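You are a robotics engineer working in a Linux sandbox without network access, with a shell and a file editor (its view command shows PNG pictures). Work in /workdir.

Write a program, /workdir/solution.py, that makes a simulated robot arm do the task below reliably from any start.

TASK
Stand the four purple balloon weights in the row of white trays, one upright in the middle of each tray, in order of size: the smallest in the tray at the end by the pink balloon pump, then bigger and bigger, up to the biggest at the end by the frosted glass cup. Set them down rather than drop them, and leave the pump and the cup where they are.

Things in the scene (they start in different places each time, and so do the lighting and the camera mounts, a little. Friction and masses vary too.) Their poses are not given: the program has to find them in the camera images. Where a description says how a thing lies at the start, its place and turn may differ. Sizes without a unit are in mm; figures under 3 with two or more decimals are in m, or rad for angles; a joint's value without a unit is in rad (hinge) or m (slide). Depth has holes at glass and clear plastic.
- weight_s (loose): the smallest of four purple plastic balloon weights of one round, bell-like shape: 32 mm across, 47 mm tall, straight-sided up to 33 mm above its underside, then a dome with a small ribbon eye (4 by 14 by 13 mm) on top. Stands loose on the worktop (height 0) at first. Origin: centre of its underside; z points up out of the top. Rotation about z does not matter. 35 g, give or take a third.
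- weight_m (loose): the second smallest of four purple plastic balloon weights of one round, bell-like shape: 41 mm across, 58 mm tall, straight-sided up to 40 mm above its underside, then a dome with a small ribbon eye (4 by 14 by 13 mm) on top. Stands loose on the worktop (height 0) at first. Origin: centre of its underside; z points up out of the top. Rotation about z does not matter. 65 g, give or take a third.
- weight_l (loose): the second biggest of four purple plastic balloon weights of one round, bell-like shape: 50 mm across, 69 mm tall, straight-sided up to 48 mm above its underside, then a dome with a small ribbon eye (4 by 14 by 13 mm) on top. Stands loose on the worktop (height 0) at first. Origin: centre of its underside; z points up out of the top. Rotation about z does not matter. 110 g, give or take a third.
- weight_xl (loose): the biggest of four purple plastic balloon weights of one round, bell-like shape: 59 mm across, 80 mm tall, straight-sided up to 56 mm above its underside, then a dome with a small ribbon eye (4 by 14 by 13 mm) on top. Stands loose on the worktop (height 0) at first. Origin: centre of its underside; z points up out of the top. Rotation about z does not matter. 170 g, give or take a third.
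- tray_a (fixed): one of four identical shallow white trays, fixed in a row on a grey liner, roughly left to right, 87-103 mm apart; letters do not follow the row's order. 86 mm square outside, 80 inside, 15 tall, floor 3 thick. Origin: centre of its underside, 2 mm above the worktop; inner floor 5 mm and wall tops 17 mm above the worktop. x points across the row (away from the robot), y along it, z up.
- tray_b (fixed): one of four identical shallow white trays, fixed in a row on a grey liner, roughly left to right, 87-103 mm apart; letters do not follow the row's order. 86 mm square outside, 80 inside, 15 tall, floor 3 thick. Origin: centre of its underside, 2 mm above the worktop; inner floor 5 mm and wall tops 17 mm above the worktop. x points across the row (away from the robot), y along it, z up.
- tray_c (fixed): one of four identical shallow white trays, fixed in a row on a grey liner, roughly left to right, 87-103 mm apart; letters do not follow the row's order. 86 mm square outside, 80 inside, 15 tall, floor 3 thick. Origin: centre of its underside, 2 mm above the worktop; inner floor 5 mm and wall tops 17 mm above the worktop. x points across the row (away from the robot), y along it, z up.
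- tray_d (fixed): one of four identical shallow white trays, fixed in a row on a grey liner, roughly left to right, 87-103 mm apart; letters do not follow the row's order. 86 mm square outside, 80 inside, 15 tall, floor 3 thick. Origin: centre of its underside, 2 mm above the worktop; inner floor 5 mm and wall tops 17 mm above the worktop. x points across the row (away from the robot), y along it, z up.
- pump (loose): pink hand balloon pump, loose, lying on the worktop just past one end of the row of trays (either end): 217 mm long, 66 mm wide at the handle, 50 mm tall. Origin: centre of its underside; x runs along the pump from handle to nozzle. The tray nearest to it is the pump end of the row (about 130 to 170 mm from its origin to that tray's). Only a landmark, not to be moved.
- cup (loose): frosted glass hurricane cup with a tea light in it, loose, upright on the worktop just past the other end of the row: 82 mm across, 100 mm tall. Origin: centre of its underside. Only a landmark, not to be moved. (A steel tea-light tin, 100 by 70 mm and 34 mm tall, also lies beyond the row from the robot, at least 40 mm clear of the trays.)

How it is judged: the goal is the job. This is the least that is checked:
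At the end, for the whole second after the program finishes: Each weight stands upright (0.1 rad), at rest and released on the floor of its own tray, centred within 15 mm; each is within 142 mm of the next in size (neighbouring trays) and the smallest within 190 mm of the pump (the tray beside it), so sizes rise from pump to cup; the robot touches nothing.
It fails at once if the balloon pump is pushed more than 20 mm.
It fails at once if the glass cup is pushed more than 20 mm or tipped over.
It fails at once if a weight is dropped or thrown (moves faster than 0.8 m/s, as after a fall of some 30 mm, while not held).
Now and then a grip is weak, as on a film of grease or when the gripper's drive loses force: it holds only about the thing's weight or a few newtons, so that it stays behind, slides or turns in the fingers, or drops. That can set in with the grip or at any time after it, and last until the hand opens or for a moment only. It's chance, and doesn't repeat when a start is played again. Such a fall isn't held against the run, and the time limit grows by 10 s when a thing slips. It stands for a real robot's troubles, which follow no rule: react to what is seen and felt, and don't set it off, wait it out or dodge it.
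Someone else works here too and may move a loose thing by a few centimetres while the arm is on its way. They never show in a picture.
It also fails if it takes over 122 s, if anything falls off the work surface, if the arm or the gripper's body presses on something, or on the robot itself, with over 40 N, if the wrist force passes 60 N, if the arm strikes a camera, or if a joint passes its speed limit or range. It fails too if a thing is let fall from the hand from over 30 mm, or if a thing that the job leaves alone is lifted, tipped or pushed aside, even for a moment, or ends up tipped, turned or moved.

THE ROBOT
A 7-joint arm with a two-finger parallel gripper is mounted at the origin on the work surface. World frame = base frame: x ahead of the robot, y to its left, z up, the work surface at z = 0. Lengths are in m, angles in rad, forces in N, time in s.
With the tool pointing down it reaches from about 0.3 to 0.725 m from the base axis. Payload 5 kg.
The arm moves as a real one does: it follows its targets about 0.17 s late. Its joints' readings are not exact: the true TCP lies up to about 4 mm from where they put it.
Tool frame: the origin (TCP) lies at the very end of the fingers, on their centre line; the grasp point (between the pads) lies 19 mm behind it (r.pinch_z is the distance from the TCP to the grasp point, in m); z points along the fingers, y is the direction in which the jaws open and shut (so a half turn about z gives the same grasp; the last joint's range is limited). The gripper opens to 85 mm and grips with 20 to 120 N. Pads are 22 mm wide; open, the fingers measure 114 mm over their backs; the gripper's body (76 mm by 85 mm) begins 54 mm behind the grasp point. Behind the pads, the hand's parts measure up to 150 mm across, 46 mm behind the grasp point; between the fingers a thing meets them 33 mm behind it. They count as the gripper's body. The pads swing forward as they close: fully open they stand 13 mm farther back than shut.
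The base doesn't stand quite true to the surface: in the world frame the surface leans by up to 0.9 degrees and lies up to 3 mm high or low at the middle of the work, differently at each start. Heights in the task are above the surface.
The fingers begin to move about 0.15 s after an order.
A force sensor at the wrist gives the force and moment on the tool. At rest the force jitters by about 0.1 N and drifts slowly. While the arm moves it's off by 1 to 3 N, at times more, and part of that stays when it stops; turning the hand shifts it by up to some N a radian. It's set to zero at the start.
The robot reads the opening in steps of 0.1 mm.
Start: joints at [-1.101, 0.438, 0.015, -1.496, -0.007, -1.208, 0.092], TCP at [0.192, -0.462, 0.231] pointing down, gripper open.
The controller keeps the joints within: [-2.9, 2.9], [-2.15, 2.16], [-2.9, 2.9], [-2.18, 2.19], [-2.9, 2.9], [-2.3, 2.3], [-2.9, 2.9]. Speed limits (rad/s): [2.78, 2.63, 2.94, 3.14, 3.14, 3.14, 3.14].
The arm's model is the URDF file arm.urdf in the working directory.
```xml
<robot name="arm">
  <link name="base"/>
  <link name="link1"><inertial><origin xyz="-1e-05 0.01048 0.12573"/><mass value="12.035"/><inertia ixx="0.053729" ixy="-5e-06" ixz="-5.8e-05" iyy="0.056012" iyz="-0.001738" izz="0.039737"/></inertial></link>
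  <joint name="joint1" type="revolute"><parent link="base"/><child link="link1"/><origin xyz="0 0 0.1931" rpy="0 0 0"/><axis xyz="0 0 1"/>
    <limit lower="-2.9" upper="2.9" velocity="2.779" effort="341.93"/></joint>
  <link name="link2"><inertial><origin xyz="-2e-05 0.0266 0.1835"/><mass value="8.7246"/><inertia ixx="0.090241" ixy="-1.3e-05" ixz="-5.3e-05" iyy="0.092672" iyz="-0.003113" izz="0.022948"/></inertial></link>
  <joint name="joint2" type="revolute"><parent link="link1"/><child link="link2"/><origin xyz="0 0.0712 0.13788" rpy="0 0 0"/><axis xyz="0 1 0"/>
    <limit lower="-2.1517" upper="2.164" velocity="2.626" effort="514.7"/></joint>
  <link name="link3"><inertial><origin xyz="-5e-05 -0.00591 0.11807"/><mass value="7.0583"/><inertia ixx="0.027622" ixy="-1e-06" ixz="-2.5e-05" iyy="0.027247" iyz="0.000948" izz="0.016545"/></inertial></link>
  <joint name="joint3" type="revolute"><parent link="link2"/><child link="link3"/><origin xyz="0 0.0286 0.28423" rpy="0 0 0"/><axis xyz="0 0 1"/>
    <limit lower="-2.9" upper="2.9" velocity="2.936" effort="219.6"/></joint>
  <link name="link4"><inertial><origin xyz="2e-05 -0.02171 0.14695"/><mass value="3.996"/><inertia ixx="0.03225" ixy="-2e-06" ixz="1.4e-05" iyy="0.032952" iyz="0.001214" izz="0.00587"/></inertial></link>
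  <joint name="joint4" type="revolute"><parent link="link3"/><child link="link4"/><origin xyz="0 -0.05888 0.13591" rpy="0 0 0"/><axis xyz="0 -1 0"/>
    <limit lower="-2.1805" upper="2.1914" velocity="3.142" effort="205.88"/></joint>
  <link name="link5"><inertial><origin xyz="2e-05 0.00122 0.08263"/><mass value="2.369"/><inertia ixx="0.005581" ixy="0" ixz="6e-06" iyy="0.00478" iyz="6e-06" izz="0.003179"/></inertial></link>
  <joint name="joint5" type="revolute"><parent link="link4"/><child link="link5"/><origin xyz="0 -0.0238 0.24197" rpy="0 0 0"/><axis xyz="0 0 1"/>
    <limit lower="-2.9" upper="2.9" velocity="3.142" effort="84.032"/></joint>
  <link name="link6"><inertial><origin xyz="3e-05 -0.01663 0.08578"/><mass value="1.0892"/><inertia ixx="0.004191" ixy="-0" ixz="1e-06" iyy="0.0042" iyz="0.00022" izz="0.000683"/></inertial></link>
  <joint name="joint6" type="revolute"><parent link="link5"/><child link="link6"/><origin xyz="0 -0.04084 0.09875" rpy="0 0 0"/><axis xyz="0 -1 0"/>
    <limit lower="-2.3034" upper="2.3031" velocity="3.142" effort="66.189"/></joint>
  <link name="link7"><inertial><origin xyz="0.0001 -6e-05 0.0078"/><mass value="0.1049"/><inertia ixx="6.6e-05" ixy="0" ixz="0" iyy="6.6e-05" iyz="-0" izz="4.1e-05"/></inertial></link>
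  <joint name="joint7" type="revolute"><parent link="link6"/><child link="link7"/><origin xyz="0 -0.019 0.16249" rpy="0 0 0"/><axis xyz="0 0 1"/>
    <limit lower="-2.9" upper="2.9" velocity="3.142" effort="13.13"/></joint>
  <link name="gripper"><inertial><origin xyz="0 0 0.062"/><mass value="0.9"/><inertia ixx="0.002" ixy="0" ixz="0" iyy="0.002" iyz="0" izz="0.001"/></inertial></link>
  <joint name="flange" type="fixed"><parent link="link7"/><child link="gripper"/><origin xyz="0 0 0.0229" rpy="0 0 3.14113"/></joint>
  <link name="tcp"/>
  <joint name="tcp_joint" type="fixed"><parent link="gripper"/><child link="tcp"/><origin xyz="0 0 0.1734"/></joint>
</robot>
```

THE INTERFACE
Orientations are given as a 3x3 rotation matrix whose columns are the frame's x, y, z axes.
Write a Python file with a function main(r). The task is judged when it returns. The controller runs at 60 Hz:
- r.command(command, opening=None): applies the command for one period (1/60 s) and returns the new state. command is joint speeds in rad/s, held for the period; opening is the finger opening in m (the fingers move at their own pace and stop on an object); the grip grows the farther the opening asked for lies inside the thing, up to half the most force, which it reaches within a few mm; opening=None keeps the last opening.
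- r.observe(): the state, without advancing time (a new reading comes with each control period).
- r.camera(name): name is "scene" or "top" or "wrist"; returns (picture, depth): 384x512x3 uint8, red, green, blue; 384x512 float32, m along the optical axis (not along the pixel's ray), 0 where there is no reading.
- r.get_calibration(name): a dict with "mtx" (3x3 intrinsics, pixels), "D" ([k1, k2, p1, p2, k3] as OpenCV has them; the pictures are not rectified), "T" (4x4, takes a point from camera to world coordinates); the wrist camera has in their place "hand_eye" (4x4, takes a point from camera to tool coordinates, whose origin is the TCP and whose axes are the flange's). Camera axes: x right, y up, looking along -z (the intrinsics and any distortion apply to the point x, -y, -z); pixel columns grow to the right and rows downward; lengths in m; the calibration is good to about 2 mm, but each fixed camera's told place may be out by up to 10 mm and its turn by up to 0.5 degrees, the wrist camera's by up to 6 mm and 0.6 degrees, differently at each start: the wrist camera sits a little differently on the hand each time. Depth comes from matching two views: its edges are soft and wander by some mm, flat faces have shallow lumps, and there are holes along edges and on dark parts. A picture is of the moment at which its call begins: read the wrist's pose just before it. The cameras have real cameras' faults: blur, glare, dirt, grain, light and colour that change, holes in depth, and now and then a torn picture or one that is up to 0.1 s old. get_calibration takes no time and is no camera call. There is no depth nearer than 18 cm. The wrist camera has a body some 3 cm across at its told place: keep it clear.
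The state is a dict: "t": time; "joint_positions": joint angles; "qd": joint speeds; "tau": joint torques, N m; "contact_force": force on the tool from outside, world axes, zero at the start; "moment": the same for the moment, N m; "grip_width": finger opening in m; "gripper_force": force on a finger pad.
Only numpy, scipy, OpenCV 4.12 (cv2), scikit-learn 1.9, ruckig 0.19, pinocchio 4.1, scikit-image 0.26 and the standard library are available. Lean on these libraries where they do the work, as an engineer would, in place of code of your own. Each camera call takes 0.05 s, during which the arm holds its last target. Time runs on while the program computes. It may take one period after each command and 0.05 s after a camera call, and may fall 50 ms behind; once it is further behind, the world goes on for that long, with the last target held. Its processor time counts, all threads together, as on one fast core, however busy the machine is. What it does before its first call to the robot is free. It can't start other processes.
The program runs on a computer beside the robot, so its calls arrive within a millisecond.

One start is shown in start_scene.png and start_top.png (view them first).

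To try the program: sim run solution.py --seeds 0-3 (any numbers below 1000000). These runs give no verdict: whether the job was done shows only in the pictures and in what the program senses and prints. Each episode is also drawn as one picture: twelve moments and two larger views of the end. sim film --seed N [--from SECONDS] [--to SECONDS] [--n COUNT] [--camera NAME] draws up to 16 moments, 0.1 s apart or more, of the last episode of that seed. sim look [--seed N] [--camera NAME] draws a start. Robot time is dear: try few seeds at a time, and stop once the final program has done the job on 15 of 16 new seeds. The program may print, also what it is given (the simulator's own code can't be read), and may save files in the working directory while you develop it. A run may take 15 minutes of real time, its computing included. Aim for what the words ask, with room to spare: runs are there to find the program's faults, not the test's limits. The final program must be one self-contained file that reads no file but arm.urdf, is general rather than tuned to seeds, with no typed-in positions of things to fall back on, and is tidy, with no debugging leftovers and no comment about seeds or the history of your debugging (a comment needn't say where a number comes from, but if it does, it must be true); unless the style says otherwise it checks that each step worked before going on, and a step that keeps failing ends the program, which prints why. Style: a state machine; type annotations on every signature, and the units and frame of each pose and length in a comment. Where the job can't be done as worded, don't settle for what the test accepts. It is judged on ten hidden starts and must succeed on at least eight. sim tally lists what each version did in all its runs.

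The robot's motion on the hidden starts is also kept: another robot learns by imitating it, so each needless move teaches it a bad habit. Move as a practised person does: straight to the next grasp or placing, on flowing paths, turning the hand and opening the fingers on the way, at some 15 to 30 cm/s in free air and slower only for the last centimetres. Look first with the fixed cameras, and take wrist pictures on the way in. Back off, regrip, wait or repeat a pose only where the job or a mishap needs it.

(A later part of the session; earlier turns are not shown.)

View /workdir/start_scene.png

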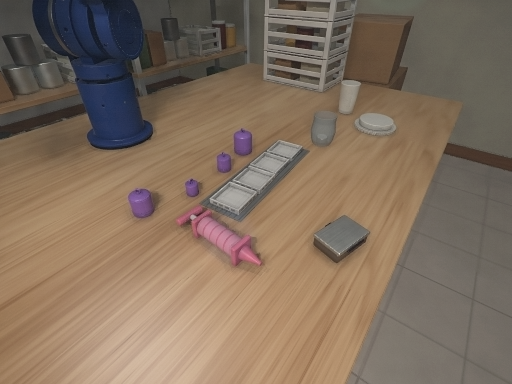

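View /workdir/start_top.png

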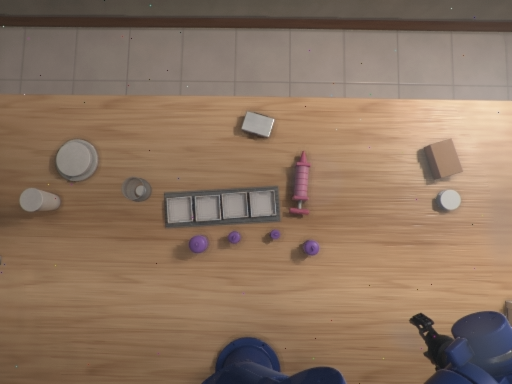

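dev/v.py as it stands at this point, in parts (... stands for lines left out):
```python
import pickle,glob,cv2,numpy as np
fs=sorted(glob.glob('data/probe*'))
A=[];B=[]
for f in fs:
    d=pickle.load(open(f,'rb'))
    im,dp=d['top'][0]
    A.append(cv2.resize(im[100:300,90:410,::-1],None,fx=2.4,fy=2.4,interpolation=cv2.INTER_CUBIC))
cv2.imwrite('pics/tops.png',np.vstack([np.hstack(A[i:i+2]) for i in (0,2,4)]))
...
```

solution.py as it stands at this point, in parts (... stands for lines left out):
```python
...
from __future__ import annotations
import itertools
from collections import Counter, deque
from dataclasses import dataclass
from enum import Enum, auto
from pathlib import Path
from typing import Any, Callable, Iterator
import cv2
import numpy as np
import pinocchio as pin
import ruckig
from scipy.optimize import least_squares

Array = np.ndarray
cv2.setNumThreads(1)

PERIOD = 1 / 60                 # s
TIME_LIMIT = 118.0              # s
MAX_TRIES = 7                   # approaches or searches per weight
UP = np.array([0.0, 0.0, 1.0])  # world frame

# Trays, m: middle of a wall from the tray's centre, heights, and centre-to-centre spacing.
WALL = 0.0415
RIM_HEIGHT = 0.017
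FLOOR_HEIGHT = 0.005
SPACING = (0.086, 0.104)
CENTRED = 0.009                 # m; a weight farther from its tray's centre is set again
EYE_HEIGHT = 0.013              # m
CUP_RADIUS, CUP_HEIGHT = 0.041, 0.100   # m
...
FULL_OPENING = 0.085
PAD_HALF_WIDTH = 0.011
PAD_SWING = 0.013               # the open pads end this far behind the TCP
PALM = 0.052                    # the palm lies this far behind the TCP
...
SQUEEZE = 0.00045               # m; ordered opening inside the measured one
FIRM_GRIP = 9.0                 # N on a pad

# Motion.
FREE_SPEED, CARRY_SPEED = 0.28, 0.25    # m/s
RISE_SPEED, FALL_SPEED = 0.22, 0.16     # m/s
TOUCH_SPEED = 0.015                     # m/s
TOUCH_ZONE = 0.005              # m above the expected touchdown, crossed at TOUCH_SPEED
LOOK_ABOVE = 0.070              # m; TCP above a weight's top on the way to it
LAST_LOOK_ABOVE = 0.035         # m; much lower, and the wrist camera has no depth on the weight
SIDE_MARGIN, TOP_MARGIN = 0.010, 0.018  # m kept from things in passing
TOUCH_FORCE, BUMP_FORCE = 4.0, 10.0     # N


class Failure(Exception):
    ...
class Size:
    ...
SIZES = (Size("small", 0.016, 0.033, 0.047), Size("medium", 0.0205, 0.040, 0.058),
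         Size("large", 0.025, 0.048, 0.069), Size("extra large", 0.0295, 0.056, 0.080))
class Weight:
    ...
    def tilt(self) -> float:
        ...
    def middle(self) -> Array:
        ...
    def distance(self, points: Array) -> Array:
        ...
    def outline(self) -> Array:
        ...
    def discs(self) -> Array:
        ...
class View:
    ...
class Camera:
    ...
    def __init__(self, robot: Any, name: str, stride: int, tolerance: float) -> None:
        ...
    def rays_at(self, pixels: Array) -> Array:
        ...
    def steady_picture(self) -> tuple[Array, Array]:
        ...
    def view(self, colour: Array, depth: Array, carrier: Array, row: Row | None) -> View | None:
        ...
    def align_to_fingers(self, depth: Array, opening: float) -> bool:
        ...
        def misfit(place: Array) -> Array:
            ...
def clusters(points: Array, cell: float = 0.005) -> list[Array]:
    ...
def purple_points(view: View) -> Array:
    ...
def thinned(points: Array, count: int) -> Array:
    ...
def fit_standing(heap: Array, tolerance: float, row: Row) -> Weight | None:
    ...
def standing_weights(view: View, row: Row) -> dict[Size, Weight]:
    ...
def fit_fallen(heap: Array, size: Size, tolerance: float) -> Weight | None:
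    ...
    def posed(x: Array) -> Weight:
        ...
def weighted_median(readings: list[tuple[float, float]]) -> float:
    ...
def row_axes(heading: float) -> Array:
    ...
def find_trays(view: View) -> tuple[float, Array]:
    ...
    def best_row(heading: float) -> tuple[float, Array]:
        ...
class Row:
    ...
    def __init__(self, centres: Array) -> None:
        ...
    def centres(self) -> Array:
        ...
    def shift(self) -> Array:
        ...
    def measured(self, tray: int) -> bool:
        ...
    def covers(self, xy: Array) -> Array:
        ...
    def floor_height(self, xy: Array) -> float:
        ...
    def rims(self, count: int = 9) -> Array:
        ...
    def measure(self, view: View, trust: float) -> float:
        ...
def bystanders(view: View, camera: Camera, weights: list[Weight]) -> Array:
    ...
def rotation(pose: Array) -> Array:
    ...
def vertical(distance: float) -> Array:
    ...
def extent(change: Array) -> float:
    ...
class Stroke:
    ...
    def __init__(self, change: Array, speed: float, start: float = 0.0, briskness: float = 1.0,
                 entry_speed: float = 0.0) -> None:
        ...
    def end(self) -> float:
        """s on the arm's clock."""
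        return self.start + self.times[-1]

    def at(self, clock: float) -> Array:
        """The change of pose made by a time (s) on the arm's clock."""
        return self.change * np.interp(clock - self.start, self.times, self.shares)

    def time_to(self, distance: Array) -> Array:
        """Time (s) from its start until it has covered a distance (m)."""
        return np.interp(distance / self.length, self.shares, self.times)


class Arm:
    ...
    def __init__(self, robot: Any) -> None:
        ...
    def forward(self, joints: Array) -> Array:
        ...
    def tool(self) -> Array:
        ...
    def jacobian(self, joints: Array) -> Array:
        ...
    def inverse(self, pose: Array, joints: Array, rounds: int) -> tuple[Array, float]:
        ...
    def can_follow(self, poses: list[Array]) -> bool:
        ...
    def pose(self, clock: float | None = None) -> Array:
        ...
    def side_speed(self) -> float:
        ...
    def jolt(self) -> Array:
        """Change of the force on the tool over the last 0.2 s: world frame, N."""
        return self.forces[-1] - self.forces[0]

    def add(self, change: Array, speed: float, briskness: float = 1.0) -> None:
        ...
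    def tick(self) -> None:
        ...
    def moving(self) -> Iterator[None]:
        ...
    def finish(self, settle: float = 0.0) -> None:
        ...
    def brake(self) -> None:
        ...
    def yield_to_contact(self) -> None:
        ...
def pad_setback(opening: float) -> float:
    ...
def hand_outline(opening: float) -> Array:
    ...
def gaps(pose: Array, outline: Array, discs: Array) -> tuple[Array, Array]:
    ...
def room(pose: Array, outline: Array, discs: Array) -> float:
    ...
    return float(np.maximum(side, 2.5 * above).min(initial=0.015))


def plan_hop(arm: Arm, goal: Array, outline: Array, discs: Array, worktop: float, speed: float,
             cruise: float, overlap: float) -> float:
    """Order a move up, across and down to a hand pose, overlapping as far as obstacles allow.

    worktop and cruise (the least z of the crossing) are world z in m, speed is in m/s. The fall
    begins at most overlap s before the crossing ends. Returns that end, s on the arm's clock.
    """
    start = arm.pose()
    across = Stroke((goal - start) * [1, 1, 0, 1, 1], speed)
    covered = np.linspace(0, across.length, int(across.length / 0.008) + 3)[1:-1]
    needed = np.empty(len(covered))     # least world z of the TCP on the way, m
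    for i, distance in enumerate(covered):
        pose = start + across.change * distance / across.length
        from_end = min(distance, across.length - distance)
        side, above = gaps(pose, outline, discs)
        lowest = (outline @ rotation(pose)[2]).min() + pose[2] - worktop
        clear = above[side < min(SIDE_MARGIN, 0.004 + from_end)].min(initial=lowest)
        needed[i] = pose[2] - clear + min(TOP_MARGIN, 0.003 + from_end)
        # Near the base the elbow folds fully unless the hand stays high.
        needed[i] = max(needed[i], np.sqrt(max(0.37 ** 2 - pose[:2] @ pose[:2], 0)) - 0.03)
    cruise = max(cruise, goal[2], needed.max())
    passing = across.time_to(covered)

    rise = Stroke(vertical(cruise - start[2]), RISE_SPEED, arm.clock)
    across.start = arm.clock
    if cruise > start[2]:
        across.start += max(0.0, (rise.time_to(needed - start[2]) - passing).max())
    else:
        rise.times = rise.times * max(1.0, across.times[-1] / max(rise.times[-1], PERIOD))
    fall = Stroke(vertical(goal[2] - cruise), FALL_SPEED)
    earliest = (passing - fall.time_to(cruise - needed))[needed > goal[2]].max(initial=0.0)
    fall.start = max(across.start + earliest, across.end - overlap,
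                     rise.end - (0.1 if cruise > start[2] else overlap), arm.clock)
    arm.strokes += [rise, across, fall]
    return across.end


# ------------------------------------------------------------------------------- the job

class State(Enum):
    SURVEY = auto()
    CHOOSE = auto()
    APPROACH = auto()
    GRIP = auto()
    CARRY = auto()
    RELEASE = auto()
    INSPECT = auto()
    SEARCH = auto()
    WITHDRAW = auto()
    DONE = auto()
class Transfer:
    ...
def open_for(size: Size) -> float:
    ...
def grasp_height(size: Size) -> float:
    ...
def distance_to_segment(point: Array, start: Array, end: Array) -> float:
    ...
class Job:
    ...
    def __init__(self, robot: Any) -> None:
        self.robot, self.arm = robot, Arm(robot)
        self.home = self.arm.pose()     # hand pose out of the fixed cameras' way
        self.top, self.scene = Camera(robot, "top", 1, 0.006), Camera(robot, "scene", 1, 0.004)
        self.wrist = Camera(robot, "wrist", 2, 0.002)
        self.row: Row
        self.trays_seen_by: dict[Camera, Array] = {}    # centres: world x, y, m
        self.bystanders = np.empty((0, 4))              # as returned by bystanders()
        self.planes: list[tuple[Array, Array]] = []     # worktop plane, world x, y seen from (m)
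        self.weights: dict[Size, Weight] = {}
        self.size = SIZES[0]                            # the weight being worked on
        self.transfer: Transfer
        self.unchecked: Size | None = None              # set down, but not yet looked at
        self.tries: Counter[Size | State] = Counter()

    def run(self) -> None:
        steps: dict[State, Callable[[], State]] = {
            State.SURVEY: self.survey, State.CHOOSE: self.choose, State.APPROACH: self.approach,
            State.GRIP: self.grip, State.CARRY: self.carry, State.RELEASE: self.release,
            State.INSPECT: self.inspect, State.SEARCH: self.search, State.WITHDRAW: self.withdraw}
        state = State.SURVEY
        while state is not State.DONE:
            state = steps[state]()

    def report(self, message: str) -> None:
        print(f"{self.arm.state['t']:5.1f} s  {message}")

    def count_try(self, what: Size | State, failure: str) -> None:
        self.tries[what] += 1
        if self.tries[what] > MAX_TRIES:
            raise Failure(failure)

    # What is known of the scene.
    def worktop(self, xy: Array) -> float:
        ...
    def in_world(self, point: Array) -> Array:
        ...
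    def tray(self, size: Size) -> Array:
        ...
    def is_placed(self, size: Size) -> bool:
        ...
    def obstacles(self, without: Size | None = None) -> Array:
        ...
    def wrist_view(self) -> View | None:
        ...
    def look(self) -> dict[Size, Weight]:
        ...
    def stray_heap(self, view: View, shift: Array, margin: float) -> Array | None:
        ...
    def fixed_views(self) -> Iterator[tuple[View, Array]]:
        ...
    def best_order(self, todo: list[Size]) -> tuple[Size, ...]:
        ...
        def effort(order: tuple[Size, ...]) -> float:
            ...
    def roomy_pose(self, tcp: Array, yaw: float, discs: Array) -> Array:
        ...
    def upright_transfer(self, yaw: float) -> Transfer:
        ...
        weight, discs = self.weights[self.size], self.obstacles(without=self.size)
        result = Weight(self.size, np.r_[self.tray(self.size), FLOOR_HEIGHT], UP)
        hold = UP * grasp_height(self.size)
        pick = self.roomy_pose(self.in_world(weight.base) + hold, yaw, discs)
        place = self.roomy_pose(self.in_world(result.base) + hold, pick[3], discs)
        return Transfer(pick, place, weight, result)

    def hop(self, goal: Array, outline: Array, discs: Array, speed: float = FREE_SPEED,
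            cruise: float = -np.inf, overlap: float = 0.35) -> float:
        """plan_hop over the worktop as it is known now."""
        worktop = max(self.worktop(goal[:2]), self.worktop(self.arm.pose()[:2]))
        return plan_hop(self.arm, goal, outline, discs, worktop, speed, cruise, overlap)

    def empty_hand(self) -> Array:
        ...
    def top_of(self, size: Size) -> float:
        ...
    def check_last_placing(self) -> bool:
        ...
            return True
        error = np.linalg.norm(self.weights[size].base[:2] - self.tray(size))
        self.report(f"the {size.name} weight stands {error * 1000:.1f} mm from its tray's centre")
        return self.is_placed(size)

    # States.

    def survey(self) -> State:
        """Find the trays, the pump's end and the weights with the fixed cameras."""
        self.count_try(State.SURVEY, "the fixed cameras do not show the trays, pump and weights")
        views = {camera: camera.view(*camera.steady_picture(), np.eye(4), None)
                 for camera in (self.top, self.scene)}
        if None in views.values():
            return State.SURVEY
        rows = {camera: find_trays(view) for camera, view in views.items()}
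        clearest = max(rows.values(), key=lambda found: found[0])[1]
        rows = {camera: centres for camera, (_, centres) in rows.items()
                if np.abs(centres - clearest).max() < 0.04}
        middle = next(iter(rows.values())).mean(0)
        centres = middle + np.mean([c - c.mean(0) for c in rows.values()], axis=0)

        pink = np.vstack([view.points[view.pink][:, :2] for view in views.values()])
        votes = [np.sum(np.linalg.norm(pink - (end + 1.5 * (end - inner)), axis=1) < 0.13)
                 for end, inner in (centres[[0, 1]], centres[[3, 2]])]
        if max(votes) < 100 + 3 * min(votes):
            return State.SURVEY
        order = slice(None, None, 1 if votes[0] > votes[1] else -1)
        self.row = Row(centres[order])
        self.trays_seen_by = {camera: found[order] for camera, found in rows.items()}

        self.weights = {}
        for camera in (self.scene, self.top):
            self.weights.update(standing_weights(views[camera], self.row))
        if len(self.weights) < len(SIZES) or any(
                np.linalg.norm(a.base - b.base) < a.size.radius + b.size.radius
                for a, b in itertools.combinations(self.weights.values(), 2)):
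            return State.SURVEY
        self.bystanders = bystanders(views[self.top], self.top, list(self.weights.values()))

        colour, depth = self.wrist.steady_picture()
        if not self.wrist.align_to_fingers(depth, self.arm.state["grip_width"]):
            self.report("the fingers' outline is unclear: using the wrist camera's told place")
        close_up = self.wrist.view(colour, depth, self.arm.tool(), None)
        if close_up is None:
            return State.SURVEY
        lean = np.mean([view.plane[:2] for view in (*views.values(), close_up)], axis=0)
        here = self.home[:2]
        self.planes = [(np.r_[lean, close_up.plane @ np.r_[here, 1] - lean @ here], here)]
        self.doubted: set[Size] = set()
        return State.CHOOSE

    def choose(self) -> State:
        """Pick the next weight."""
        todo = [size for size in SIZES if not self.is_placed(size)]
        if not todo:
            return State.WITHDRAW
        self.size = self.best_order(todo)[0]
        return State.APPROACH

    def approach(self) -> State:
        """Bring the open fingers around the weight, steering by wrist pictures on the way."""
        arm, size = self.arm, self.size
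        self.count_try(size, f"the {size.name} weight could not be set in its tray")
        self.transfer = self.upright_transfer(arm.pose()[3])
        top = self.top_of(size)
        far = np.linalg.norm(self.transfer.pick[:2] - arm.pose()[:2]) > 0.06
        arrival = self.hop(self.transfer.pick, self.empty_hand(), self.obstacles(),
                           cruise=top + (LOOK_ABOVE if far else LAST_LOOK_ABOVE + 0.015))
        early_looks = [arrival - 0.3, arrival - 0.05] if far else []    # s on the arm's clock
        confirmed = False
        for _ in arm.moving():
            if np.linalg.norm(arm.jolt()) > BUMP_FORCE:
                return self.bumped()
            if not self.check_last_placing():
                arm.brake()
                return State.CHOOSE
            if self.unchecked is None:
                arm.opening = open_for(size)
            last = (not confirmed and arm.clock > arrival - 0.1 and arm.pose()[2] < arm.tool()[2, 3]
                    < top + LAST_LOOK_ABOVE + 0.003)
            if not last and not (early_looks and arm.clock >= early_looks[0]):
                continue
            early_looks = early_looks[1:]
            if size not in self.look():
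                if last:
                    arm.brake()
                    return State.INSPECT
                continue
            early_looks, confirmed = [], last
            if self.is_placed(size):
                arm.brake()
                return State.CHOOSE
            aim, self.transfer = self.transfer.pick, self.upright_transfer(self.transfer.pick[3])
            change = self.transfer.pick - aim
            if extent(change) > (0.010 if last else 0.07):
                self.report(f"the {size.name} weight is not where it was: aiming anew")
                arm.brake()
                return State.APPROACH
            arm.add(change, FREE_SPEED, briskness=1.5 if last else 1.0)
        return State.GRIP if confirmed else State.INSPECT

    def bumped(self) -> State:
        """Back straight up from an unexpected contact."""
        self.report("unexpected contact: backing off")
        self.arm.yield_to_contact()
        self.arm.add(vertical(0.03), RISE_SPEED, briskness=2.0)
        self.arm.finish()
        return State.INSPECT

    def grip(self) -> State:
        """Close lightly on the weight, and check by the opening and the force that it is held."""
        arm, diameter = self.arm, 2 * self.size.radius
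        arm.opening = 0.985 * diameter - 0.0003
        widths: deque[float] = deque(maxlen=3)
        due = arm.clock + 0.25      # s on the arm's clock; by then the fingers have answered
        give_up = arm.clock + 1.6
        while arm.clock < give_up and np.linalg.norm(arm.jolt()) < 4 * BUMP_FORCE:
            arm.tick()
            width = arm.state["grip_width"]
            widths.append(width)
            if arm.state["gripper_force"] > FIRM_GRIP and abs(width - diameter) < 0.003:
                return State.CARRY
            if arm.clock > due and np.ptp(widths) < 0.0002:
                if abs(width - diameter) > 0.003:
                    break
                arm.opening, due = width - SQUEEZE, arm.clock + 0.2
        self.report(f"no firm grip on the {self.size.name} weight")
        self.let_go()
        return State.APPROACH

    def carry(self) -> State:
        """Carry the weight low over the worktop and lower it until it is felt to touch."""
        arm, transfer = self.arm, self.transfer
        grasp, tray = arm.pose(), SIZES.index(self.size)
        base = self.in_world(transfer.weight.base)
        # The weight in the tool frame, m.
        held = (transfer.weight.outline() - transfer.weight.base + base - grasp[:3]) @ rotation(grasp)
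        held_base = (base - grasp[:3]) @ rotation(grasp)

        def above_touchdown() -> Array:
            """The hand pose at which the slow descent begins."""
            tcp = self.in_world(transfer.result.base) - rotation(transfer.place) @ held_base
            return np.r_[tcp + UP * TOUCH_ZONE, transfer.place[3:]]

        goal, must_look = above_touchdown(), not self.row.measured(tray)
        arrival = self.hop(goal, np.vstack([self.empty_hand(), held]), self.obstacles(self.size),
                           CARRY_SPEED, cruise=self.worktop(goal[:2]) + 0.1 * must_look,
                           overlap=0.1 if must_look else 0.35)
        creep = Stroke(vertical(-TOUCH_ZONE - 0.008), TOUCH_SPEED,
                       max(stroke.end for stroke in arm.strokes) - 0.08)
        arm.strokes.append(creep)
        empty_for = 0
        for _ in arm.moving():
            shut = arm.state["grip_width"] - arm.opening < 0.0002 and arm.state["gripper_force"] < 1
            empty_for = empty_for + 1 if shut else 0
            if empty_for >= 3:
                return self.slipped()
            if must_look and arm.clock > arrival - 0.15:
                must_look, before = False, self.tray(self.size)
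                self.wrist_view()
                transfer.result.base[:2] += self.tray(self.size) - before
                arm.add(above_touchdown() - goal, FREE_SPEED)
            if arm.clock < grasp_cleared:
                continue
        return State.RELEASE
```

```bash
cd /workdir; cat > dev/patch1.py <<'E'
s=open('solution.py').read()
i=s.index('    def hop(self, goal: Array, outline')
j=s.index('    def survey(self)')
k=s.index('    def choose(self)')
survey=s[j:k].replace("        self.doubted: set[Size] = set()\n","")
s=s[:i]+'''    def side_picks(self, weight: Weight, lean: float, discs: Array) -> list[Array]:
        """Clear hand poses that grip a fallen weight with the hand at lean (rad) to its axis."""
        size, poses = weight.size, []
        if not -0.3 < weight.tilt - lean < 1.0:
            return poses
        bearing = np.arctan2(weight.base[1], weight.base[0])
        for sign in (1, -1):
            yaw = np.arctan2(-sign * weight.axis[1], -sign * weight.axis[0])
            yaw = bearing + (yaw - bearing + np.pi) % (2 * np.pi) - np.pi
            pose = np.r_[self.in_world(weight.base), yaw, sign * (weight.tilt - lean)]
            if lean == 0:
                pose[:3] += weight.axis * grasp_height(size)
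            else:
                past_axis = pad_setback(2 * size.radius) + (0.005 if lean < 1 else 0.010)   # m
                pose[:3] += weight.axis * 0.65 * size.straight + rotation(pose)[:, 2] * past_axis
            if room(pose, hand_outline(open_for(size)), discs) > 0.004:
                poses.append(pose)
        return sorted(poses, key=lambda pose: abs(pose[3] - self.arm.pose()[3]))

    def free_spots(self, discs: Array) -> list[Array]:
        """Bare places on the worktop (world x, y and height 0; m), nearest to the weight first."""
        spots = np.mgrid[0.34:0.66:0.04, -0.36:0.37:0.04].reshape(2, -1).T
        gap = (np.linalg.norm(spots[:, None] - discs[:, :2], axis=2) - discs[:, 2]).min(1)
        reach = np.linalg.norm(spots, axis=1)
        spots = spots[(gap > self.size.radius + 0.045) & (reach > 0.42) & (reach < 0.66)]
        nearness = np.linalg.norm(spots - self.weights[self.size].middle[:2], axis=1)
        return [np.r_[spot, 0] for spot in spots[np.argsort(nearness)]]

    def fallen_transfer(self) -> Transfer | None:
        """A way to stand the leaning or lying weight up, or else to lay it where it can be.

        The hand cannot lie flat on the worktop, so it grips a lying weight at 45 degrees and
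        swings through the vertical to 45 degrees on the other side.
        """
        weight, discs = self.weights[self.size], self.obstacles(without=self.size)
        outline, spots = hand_outline(open_for(self.size)), self.free_spots(discs)[:20]
        turns = sorted(np.radians(np.arange(-180, 180, 30)), key=abs)

        def results(pick: Array, lean: float) -> Iterator[tuple[Weight, float, float]]:
            """Ways to put it down: the weight as it would be, the hand's yaw and pitch (rad)."""
            sign = -np.sign(weight.axis[:2] @ [np.cos(pick[3]), np.sin(pick[3])])
            if lean < 1:
                for base in [np.r_[self.tray(self.size), FLOOR_HEIGHT], *spots]:
                    for turn in turns:
                        yield Weight(self.size, base, UP), pick[3] + turn, -sign * lean
                return
            for spot, turn in itertools.product(spots, turns):
                yaw = pick[3] + turn
                axis = -sign * np.array([np.cos(yaw), np.sin(yaw), 0])
                laid = Weight(self.size, spot + UP * self.size.radius
                              - axis * self.size.straight / 2, axis)
                if abs(axis @ spot) < 0.3 * np.linalg.norm(spot) and any(
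                        self.arm.can_follow([pose])
                        for pose in self.side_picks(laid, np.pi / 4, discs)):
                    yield laid, yaw, sign * (np.pi / 2 - lean)

        leans = [0.0, np.pi / 4] if weight.tilt < 1.1 else [np.pi / 4, weight.tilt]
        for lean in leans:
            for pick in self.side_picks(weight, lean, discs):
                if not self.arm.can_follow([pick]):
                    continue
                held_base = (self.in_world(weight.base) - pick[:3]) @ rotation(pick)
                for result, yaw, pitch in results(pick, lean):
                    place = np.r_[self.in_world(result.base), yaw, pitch]
                    place[:3] -= rotation(place) @ held_base
                    if (room(place, outline, discs) > 0.010
                            and self.arm.can_follow([pick, pick + vertical(0.08), place])):
                        return Transfer(pick, place, weight, result)
        return None

    def top_of(self, size: Size) -> float:
        """World z (m) of a weight's highest point."""
        weight = self.weights[size]
        return self.worktop(weight.base[:2]) + float(weight.discs()[:, 3].max())

    # Parts of steps.

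    def hop(self, goal: Array, opening: float, cruise: float, leave: float) -> float:
        """plan_hop for the empty hand at an opening (m); cruise and leave are world z, m."""
        return plan_hop(self.arm, goal, hand_outline(opening), self.obstacles(),
                        self.worktop(goal[:2]), FREE_SPEED, cruise, leave)

    def let_go(self) -> None:
        """Open the fingers, and wait until they are off the weight."""
        arm = self.arm
        width, give_up = arm.state["grip_width"], arm.clock + 1.5
        arm.opening = min(max(2 * self.size.radius + 0.02, width + 0.01), FULL_OPENING)
        while arm.state["grip_width"] < min(width + 0.002, arm.opening - 0.001):
            if arm.clock > give_up:
                raise Failure("the fingers do not open")
            arm.tick()
        arm.forces.clear()      # the grip's own push on the tool has ended

    def back_off(self) -> None:
        """Rise straight up from an unexpected contact."""
        self.report("unexpected contact: backing off")
        self.arm.yield_to_contact()
        self.arm.add(vertical(0.025), RISE_SPEED, briskness=2.0)
        self.arm.finish(settle=0.25)

    def check_last_placing(self) -> State | None:
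        """Once above the weight just set down, look at it; a state if it needs more work."""
        size = self.unchecked
        if size is None or self.arm.tool()[2, 3] < self.top_of(size) + LAST_LOOK_ABOVE:
            return None
        self.unchecked = None
        if size not in self.look() and size not in self.look():
            self.report(f"the {size.name} weight is not seen standing in its tray")
            self.size = size
            return State.INSPECT
        error = np.linalg.norm(self.weights[size].base[:2] - self.tray(size))
        self.report(f"the {size.name} weight stands {error * 1000:.1f} mm from its tray's centre")
        return None if self.is_placed(size) else State.CHOOSE

    # States.

'''+survey+'''    def choose(self) -> State:
        """Pick the next weight."""
        todo = [size for size in SIZES if not self.is_placed(size)]
        if not todo:
            return State.WITHDRAW
        self.size = self.best_order(todo)[0]
        return State.APPROACH if self.weights[self.size].tilt == 0 else State.INSPECT

    def approach(self) -> State:
        """Bring the open fingers around the weight, steering by wrist pictures on the way."""
        arm, size = self.arm, self.size
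        self.count_try((State.APPROACH, size), f"the {size.name} weight cannot be set in its tray")
        self.transfer = self.upright_transfer(arm.pose()[3])
        last_look = self.top_of(size) + LAST_LOOK_ABOVE     # world z, m
        leave = self.top_of(self.unchecked) + LAST_LOOK_ABOVE if self.unchecked else -np.inf
        far = np.linalg.norm(self.transfer.pick[:2] - arm.pose()[:2]) > 0.06
        cruise = self.top_of(size) + LOOK_ABOVE if far else last_look + 0.012
        arrival = self.hop(self.transfer.pick, open_for(size), max(cruise, leave + 0.012), leave)
        early_looks = [arrival - 0.25, arrival] if far else []      # s on the arm's clock
        confirmed, risen = False, False
        for _ in arm.moving():
            if np.linalg.norm(arm.jolt()) > BUMP_FORCE:
                self.back_off()
                return State.INSPECT
            if (state := self.check_last_placing()) is not None:
                arm.brake()
                return state
            if self.unchecked is None:
                arm.opening = open_for(size)
            low = arm.tool()[2, 3] < last_look + 0.003
            risen |= not low
            last = risen and low and not confirmed and arm.clock > arrival - 0.2
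            if not last and not (early_looks and arm.clock >= early_looks[0]):
                continue
            early_looks = early_looks[1:]
            if size not in self.look():
                if last:
                    arm.brake()
                    return State.INSPECT
                continue
            early_looks, confirmed = [], last
            if self.is_placed(size):
                arm.brake()
                return State.CHOOSE
            aim, self.transfer = self.transfer.pick, self.upright_transfer(self.transfer.pick[3])
            change = self.transfer.pick - aim
            in_time = 0.010 + 0.06 * np.clip((arm.tool()[2, 3] - last_look) / 0.03, 0, 1)   # m
            if extent(change) > in_time:
                self.report(f"the {size.name} weight is not where it was: aiming anew")
                arm.brake()
                return State.APPROACH
            arm.add(change, FREE_SPEED, briskness=1.5)
        return State.GRIP if confirmed else State.INSPECT

    def grip(self) -> State:
        """Close lightly on the weight, and check by the opening and the force that it is held."""
        arm, size = self.arm, self.size
        self.count_try((State.GRIP, size), f"the {size.name} weight cannot be gripped")
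        self.transfer.pick = arm.pose()
        arm.opening = 0.985 * 2 * size.radius - 0.0003
        widths: deque[float] = deque(maxlen=3)
        due, squeezes = arm.clock + 0.25, 0     # s on the arm's clock: the fingers have answered
        give_up = arm.clock + 2.0
        while arm.clock < give_up and np.linalg.norm(arm.jolt()) < 4 * BUMP_FORCE:
            arm.tick()
            widths.append(width := arm.state["grip_width"])
            fits = abs(width - 2 * size.radius) < 0.003
            if fits and arm.state["gripper_force"] > FIRM_GRIP and np.ptp(widths) < 0.0005:
                return State.CARRY
            if arm.clock > due and np.ptp(widths) < 0.0002:
                if not fits or squeezes == 4:
                    break
                arm.opening, due, squeezes = width - SQUEEZE, arm.clock + 0.2, squeezes + 1
        self.report(f"no firm grip on the {size.name} weight")
        self.let_go()
        return State.INSPECT

    def carry(self) -> State:
        """Carry the weight low over the worktop and lower it until it is felt to touch."""
        arm, size, transfer = self.arm, self.size, self.transfer
        self.count_try((State.CARRY, size), f"the {size.name} weight cannot be carried to its tray")
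        weight, pick = transfer.weight, transfer.pick
        # The weight's underside and outline in the tool frame, m.
        held_base = (self.in_world(weight.base) - pick[:3]) @ rotation(pick)
        held = held_base + (weight.outline() - weight.base) @ rotation(pick)

        def above_touchdown() -> Array:
            """The hand pose at which the slow descent begins."""
            tcp = self.in_world(transfer.result.base) - rotation(transfer.place) @ held_base
            return np.r_[tcp + UP * TOUCH_ZONE, transfer.place[3:]]

        goal = above_touchdown()
        worktop = self.worktop(goal[:2])
        # The wrist camera has depth on a tray only from higher up.
        must_look = not self.row.measured(SIZES.index(size))
        arrival = plan_hop(arm, goal, np.vstack([hand_outline(2 * size.radius), held]),
                           self.obstacles(without=size), worktop, CARRY_SPEED,
                           cruise=max(arm.pose()[2], worktop + 0.1 * must_look), leave=-np.inf)
        creep = Stroke(vertical(-TOUCH_ZONE - 0.009), TOUCH_SPEED,
                       max(stroke.end for stroke in arm.strokes) - 0.1)
        arm.strokes.append(creep)
        lifted, empty_for = False, 0
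        for _ in arm.moving():
            shut = arm.state["grip_width"] - arm.opening < 0.0002 and arm.state["gripper_force"] < 1
            empty_for = empty_for + 1 if shut else 0
            tcp = arm.tool()[:3, 3]
            if empty_for >= 3:
                self.report(f"the {size.name} weight slipped out of the fingers")
                self.weights[size] = Weight(size, np.r_[tcp[:2], 0], UP)
                arm.brake()
                return State.INSPECT
            if not lifted:      # the grip's push on the worktop ends at lift-off
                lifted = tcp[2] > pick[2] + 0.003
                arm.forces.clear()
            if must_look and arm.clock > arrival - 0.15:
                must_look, before = False, self.tray(size)
                self.wrist_view()
                transfer.result.base[:2] += self.tray(size) - before
                aim, goal = goal, above_touchdown()
                arm.add(goal - aim, FREE_SPEED, briskness=1.5)
            push = TOUCH_FORCE if arm.clock > creep.start + 0.2 else BUMP_FORCE
            if arm.jolt()[2] > push and np.linalg.norm(tcp[:2] - goal[:2]) < 0.008:
                arm.yield_to_contact()
                break
            if np.linalg.norm(arm.jolt()) > 1.5 * BUMP_FORCE:
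                self.back_off()
                return State.CARRY
        else:
            self.report(f"no touchdown felt with the {size.name} weight")
        return State.RELEASE

    def release(self) -> State:
        """Let go; the weight is looked at as the hand leaves it."""
        self.let_go()
        self.arm.finish()
        self.weights[self.size] = self.transfer.result
        if self.transfer.place[4] != 0 or not self.is_placed(self.size):
            return State.INSPECT
        self.unchecked = self.size
        return State.CHOOSE

    def inspect(self) -> State:
        """After a mishap: look down at where the weight should be, and see how it stands."""
        arm, size = self.arm, self.size
        self.count_try((State.INSPECT, size), f"the {size.name} weight cannot be made out")
        self.unchecked, here, spot = None, arm.pose(), self.weights[size].middle[:2]
        level = self.worktop(spot) + SIZES[-1].height + LAST_LOOK_ABOVE + 0.02     # world z, m
        goal = np.r_[here[:2] if np.linalg.norm(here[:2] - spot) < 0.03 else spot, level, here[3], 0]
        bearing = np.arctan2(goal[1], goal[0])
        goal[3] = np.clip(goal[3], bearing - 2.6, bearing + 2.6)
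        self.hop(goal, FULL_OPENING, level, level - 0.03)
        for _ in arm.moving():
            if arm.tool()[2, 3] > level - 0.05:
                arm.opening = FULL_OPENING
        arm.finish(settle=0.15)

        view = self.wrist_view() or self.wrist_view()
        if view is None:
            return State.SEARCH
        self.weights.update(seen := standing_weights(view, self.row))
        if size in seen:
            return State.CHOOSE
        heap = self.stray_heap(view, np.zeros(2), 0.005)
        if heap is None:
            return State.SEARCH
        before, fallen = self.weights[size], fit_fallen(heap, size, view.tolerance)
        self.weights[size] = fallen or Weight(size, np.r_[heap[:, :2].mean(0), 0], UP)
        if fallen is None:
            return State.INSPECT if np.linalg.norm(heap[:, :2].mean(0) - spot) > 0.02 else State.SEARCH
        # It may still be rolling: two looks must agree.
        at_rest = np.linalg.norm(fallen.base - before.base) < 0.003 and before.tilt > 0
        return State.REACH if at_rest else State.INSPECT

    def reach(self) -> State:
        """Bring the open fingers around a weight that leans or lies."""
        arm, size = self.arm, self.size
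        self.report(f"the {size.name} weight is {np.degrees(self.weights[size].tilt):.0f} degrees "
                    "from upright")
        transfer = self.fallen_transfer()
        if transfer is None:
            raise Failure(f"the {size.name} weight has fallen where the hand cannot grip it")
        self.transfer, arm.opening = transfer, open_for(size)
        self.hop(transfer.pick, arm.opening, self.top_of(size) + LAST_LOOK_ABOVE, -np.inf)
        for _ in arm.moving():
            if np.linalg.norm(arm.jolt()) > BUMP_FORCE:
                self.back_off()
                return State.INSPECT
        return State.GRIP

    def search(self) -> State:
        """Find a lost weight with the fixed cameras, moving out of their way if need be."""
        size = self.size
        self.count_try((State.SEARCH, size), f"the {size.name} weight cannot be found")
        for view, shift in self.fixed_views():
            heap = self.stray_heap(view, shift, 0.015)
            if heap is not None:
                self.weights[size] = Weight(size, np.r_[heap[:, :2].mean(0), 0], UP)
                return State.INSPECT
        self.hop(self.home, FULL_OPENING, self.home[2], -np.inf)
        self.arm.finish(settle=0.2)
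        return State.SEARCH

    def withdraw(self) -> State:
        """Rise clear of the last weight, and check with the fixed cameras that none has moved."""
        arm = self.arm
        clear = self.top_of(self.size) + LAST_LOOK_ABOVE + 0.025    # world z, m
        arm.add(vertical(max(clear - arm.pose()[2], 0)), RISE_SPEED)
        arm.finish(settle=0.15)
        if (state := self.check_last_placing()) is not None:
            return state
        for view, shift in self.fixed_views():
            for size, weight in standing_weights(view, self.row).items():
                weight.base[:2] += shift
                if np.linalg.norm(weight.base[:2] - self.tray(size)) > 0.015:
                    self.report(f"the {size.name} weight seems to have been moved")
                    self.weights[size] = weight
                    return State.CHOOSE
        self.report("all four weights stand in their trays")
        return State.DONE


def main(r: Any) -> None:
    try:
        Job(r).run()
    except Failure as failure:
        print(f"Stopped: {failure}.")
'''
s=s.replace("    INSPECT = auto()\n","    INSPECT = auto()\n    REACH = auto()\n")
s=s.replace("State.INSPECT: self.inspect, State.SEARCH: self.search, State.WITHDRAW: self.withdraw}","State.INSPECT: self.inspect, State.REACH: self.reach, State.SEARCH: self.search,\n            State.WITHDRAW: self.withdraw}")
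s=s.replace("Counter[Size | State]","Counter[State | tuple[State, Size]]").replace("what: Size | State,","what: State | tuple[State, Size],")
s=s.replace("MAX_TRIES = 7                   # approaches or searches per weight","MAX_TRIES = 12                  # times that one step may be tried for one weight")
s=s.replace("cruise: float, overlap: float) -> float:\n    \"\"\"Order","cruise: float, leave: float) -> float:\n    \"\"\"Order")
s=s.replace('''    worktop and cruise (the least z of the crossing) are world z in m, speed is in m/s. The fall
    begins at most overlap s before the crossing ends. Returns that end, s on the arm's clock.
''','''    worktop, cruise (the least level of the crossing) and leave (the least level 1 cm into it)
    are world z in m; speed is in m/s. Returns the end of the crossing, s on the arm's clock.
''')
s=s.replace('''        across.start += max(0.0, (rise.time_to(needed - start[2]) - passing).max())
''','''        across.start += max(0.0, (rise.time_to(needed - start[2]) - passing).max(),
                            rise.time_to(leave - start[2]) - across.time_to(0.01))
''')
s=s.replace('''across.end - overlap,
                     rise.end - (0.1 if cruise > start[2] else overlap), arm.clock)''','''across.end - OVERLAP,
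                     rise.end - (0.1 if cruise > start[2] else OVERLAP), arm.clock)''')
s=s.replace("TOUCH_ZONE = 0.005 ","OVERLAP = 0.35                  # s; a descent begins at most this long before the crossing ends\nTOUCH_ZONE = 0.005 ")
s=s.replace("return self.forces[-1] - self.forces[0]","return self.forces[-1] - self.forces[0] if self.forces else np.zeros(3)")
s=s.replace('def time_to(self, distance: Array) -> Array:','def time_to(self, distance: Array | float) -> Array:')
open('solution.py','w').write(s)
E
python3 dev/patch1.py
cat > dev/off.py <<'E'
import sys;sys.path.insert(0,'/workdir')
import pickle,glob,time,cv2,numpy as np, solution as S
np.set_printoptions(precision=1,suppress=True,linewidth=170)
class Fake:
    def __init__(s,cal,shots,st): s.cal,s.shots,s.st,s.i=cal,shots,st,{n:0 for n in cal}
    def get_calibration(s,n): return s.cal[n]
    def observe(s): return s.st
    def camera(s,n): s.i[n]+=1; return s.shots[n][(s.i[n]-1)%len(s.shots[n])]
def show(j,r):
    im=cv2.resize(r.shots['top'][0][0][...,::-1],None,fx=2,fy=2);c=r.cal['top'];Ti=np.linalg.inv(c['T'])
    def px(P):
        P=(P@Ti[:3,:3].T+Ti[:3,3])*[1,-1,-1];return (cv2.projectPoints(P,np.zeros(3),np.zeros(3),c['mtx'],c['D'])[0][:,0]*2+.5).round().astype(int)
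    R=j.row.rims()@j.row.axes
    for p in px(np.c_[R,np.full(len(R),.017)]): cv2.circle(im,tuple(p.tolist()),1,(0,0,255),-1)
    for p in px(j.bystanders[:,[0,1,3]]): cv2.circle(im,tuple(p.tolist()),1,(0,255,0),-1)
    for i,s in enumerate(S.SIZES):
        cv2.putText(im,str(i),tuple(px(np.r_[j.tray(s),0][None])[0].tolist()),0,.5,(255,0,0),2)
        cv2.putText(im,str(i),tuple(px(j.weights[s].base[None])[0].tolist()),0,.5,(0,255,255),2)
    return im[180:600,200:824]
if __name__=='__main__':
  A=[]
  for f in sorted(glob.glob('data/probe*'))+sorted(glob.glob('data/exp*')):
    d=pickle.load(open(f,'rb'));N=['top','scene','wrist']
    if 'probe' in f: r=Fake({n:d[n+'_cal'] for n in N},{n:d[n] for n in N},d['s'])
    else: r=Fake(d[0],{n:[(p['im'],p['dp']) for p in d[2] if p['n']==n and p['tag']=='start'] for n in N},d[2][0]['s'])
    t=time.process_time();j=S.Job(r);t1=time.process_time();st=j.survey();print(st,'%.2f %.2f'%(t1-t,time.process_time()-t1))
    print(' he',(j.wrist.mount[:3,3]-r.cal['wrist']['hand_eye'][:3,3])*1e3,'plane',j.planes[0][0]*1e3,'z mid',j.worktop(np.array([.5,0]))*1e3)
    for c,T in j.trays_seen_by.items():
        v=c.view(*c.steady_picture(),np.eye(4),None)
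        print(' ',c.name,'%.1f'%(S.find_trays(v)[0]*1e3),(T@j.row.axes.T*1e3).T.ravel(),[(s.name[0],w.base[:2]*1e3) for s,w in S.standing_weights(v,j.row).items()])
    A.append(show(j,r))
  cv2.imwrite('pics/o.png',np.vstack([np.hstack(A[i:i+2]) for i in (0,2,4)]))
  for p in d[2]:
    if p['n']=='wrist' and p['tag']!='start':
        r.shots['wrist']=[(p['im'],p['dp'])];j.arm.state=p['s'];t=time.process_time();seen=j.look();t=time.process_time()-t
        print(p['tag'],'%.0fms'%(t*1e3),p['T'][:3,3]*1e3,'zt %.1f'%(j.planes[-1][0]@np.r_[p['T'][:2,3],1]*1e3),[(s.name[0],w.base[:2]*1e3) for s,w in seen.items()])
  for k,v in sorted(j.row.readings.items()): print(k,round(j.row.rough[k]*1e3,1),np.array(v)[:,0]*1e3)
E
OMP_NUM_THREADS=1 OPENBLAS_NUM_THREADS=1 python3 dev/off.py | sed 's/array//g'
```

```text
State.CHOOSE 0.59 0.80
 he [ 4.5 -2.3  0.2] plane [ 0.1 11.4  8.7] z mid 8.73817310317647
  top 23.4 [598.5 598.5 598.5 598.5 -13.9  74.1 178.1 274.1] [('s', ([538.4,  24.4])), ('m', ([510.7, 133.6])), ('l', ([582.5, 178.3])), ('e', ([456. , -85.5]))]
  scene 35.1 [588.5 588.5 588.5 588.5 -19.9  70.1 174.1 268.1] [('s', ([529.7,  16.3])), ('l', ([572. , 173.2]))]
State.CHOOSE 0.38 0.79
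 he [ 5.9 -1.4 -2.5] plane [ 3.4 11.7  0.5] z mid 2.1306651817988516
  top 21.5 [642.5 642.1 641.7 641.2   8.9 102.9 200.9 296.9] [('s', ([547.7, 298.8])), ('m', ([431.5, -61.1])), ('l', ([493.2,  43.3])), ('e', ([ 485.4, -135.8]))]
  scene 34.0 [624.9 625.3 625.7 626.1  10.  106.  202.  298. ] [('m', ([419. , -58.3]))]
State.CHOOSE 0.12 0.47
 he [ 0.8 -0.8  0.8] plane [17.1  1.8 -9. ] z mid -0.4514184356776904
  top 19.9 [ 572.9  572.9  572.9  572.9  -42.9 -144.9 -232.9 -326.9] [('s', ([ 508.3, -182.3])), ('m', ([394.1, 241.1])), ('l', ([454.8,  57.8])), ('e', ([432.3, -66.4]))]
  scene 33.3 [ 568.9  568.9  568.9  568.9  -30.9 -128.9 -218.9 -312.9] [('s', ([ 505.2, -175.1]))]
State.CHOOSE 0.16 0.39
 he [ 3.8  3.5 -0.5] plane [-11.5   3.3  13.3] z mid 7.5263126221793595
  top 21.9 [ 586.  586.  586.  586.  102.    4.  -82. -182.] [('s', ([438.6, 106.4])), ('m', ([ 417.3, -231.9])), ('l', ([ 436.8, -108. ])), ('e', ([451.3, 247.1]))]
  scene 36.9 [ 592.  592.  592.  592.   90.   -8.  -96. -194.] [('s', ([445.9,  90.1])), ('m', ([ 427. , -249.5])), ('l', ([ 445.8, -125.4]))]
State.CHOOSE 0.15 0.41
 he [-2.5 -2.  -4.6] plane [-0.9 10.7  3.3] z mid 2.8415290986487087
  top 21.1 [613.3 614.1 615.  615.7 -26.9  71.1 169.1 255.1] [('s', ([435.1,  54.7])), ('m', ([518.4,  18.8])), ('l', ([443.5, 202. ])), ('e', ([ 390. , -288.8]))]
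  scene 36.1 [612.1 611.2 610.4 609.6 -26.   72.  166.  254. ] [('s', ([438.1,  47.2])), ('e', ([ 394.2, -291.9]))]
State.CHOOSE 0.13 0.38
 he [ 0.8 -0.6 -6.9] plane [-10.   -2.2  12.5] z mid 7.520226864230946
  top 22.9 [636.7 637.5 638.4 639.2 -58.5  33.5 127.5 219.5] [('s', ([ 431., -178.])), ('m', ([442.4, -65.1])), ('l', ([434.7,  77.6])), ('e', ([449.9, 187.4]))]
  scene 36.7 [636.9 636.1 635.3 634.5 -55.1  38.9 132.9 224.9] [('s', ([ 429.3, -179.8])), ('m', ([442.8, -67.7]))]
State.CHOOSE 0.25 0.43
 he [ 1.5  1.1 -0.6] plane [ 6.9 13.1  0.9] z mid 4.376680928514407
  top 20.9 [ 660.3  660.7  661.2  661.6    4.4  -93.6 -189.6 -281.6] [('s', ([498.9, -31. ])), ('m', ([ 408.9, -110.4])), ('l', ([433.2, 108.5])), ('e', ([548.1,  40.7]))]
  scene 33.4 [ 657.2  656.7  656.3  655.9   13.5  -84.5 -180.5 -270.5] [('s', ([495.6, -25.7])), ('m', ([ 404.5, -104.9]))]
to 21ms [ 357.1 -235.1  188. ] zt -0.1 [('m', ([ 410.2, -109.5]))]
to 58ms [452.3 -92.7 157.8] zt 2.3 [('s', ([502.2, -29.2])), ('m', ([ 409.9, -109.3]))]
hover 37ms [498.3 -30.7 141. ] zt 3.6 [('s', ([501.2, -28.9])), ('m', ([ 410.3, -109.5])), ('l', ([437.4, 108.9])), ('e', ([551.9,  42.3]))]
to 38ms [450.6 -75.  140.5] zt 2.5 [('s', ([502.1, -29.1])), ('m', ([ 410. , -109.6]))]
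to 37ms [ 422.  -101.7  140.4] zt 2.0 [('s', ([500.1, -30.9])), ('m', ([ 408.4, -111.4]))]
hover 31ms [ 409.6 -113.1  140.4] zt 1.6 [('m', ([ 410.1, -109.4]))]
to 41ms [421.    3.7 141. ] zt 3.2 [('s', ([502. , -28.7])), ('m', ([ 410. , -109.7])), ('l', ([437.5, 109.2])), ('e', ([552.2,  42.3]))]
to 36ms [432.1  75.5 142.9] zt 4.2 [('s', ([502.1, -28.5])), ('l', ([437.7, 109.7])), ('e', ([551.9,  42.5]))]
hover 36ms [435.1 105.7 140.5] zt 4.5 [('s', ([501.8, -28.8])), ('l', ([437.2, 109.4])), ('e', ([551.8,  42.6]))]
to 35ms [494.5  69.4 140.4] zt 4.7 [('s', ([501.7, -29.3])), ('l', ([437.5, 109.3])), ('e', ([551.8,  42.5]))]
to 46ms [530.4  47.9 140.8] zt 4.8 [('s', ([501.4, -28. ])), ('l', ([437.5, 109.3])), ('e', ([551.6,  42.5]))]
hover 38ms [545.7  38.3 140.7] zt 4.9 [('s', ([501. , -27.9])), ('l', ([437.5, 109.2])), ('m', ([ 410. , -108.9])), ('e', ([551.6,  42.8]))]
down 37ms [548.2  38.7 134.3] zt 1.8 [('s', ([504.3, -28.7])), ('l', ([440.7, 109.6])), ('e', ([554.8,  43. ]))]
down 37ms [547.8  38.9 111.5] zt 5.0 [('s', ([501.8, -28.2])), ('e', ([551.7,  42.2]))]
down 40ms [549.2  38.9  85.4] zt 5.1 [('s', ([501.9, -29.1]))]
at 14ms [552.4  39.3  40.8] zt 5.2 []
held 20ms [552.4  40.3  41. ] zt 5.1 []
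lifted 26ms [552.2  39.8  80.7] zt 5.0 [('s', ([502. , -28.9]))]
up 33ms [549.6  38.9  79.2] zt 5.0 [('s', ([501.9, -29.6]))]
up 41ms [550.9  38.5 121.1] zt 13.9 [('s', ([500.8, -28.9])), ('e', ([551.2,  41.9]))]
row 36ms [530.4  -0.2 150.5] zt 4.2 [('s', ([501.7, -28.6])), ('m', ([ 410., -109.])), ('e', ([552.5,  42. ]))]
(0, 0) 660.9 [661.3 660.7 660.5 660.4 660.4 660.4 660.6 663.9 660.5 660.6 660.4 660.5 660.4 660.6 659.6 660.5]
(0, 1) 4.2 [6.8 6.1 7.  7.3 7.  6.6 6.3 6.4 6.2 5.7 5.4 5.3 5.7 5.7 5.9 6.3]
(1, 0) 660.9 [663.5 663.8 663.7 661.6 663.9 663.8 663.5 663.7 663.5 663.8 667.2 663.7 663.5 663.6 663.5 662.6 663.7]
(1, 1) -93.8 [-92.3 -91.7 -92.1 -94.4 -92.4 -91.1 -91.2 -90.9 -91.1 -91.3 -91.4 -91.5 -92.  -92.7 -92.7 -92.1 -92.1 -91.6 -91.5]
(2, 0) 660.9 [658.4 658.6 658.5 656.  658.8 658.7 658.5 661.9 658.7 658.6 658.5 658.5 657.7 658.3]
(2, 1) -189.8 [-186.7 -186.4 -187.2 -188.4 -185.4 -185.9 -185.9 -185.9 -186.2 -186.5 -186.6 -186.5 -186.4 -186. ]
(3, 0) 660.9 [663.6 663.7 663.5 663.7]
(3, 1) -280.8 [-279.  -278.2 -277.9]
```

View /workdir/pics/o.png

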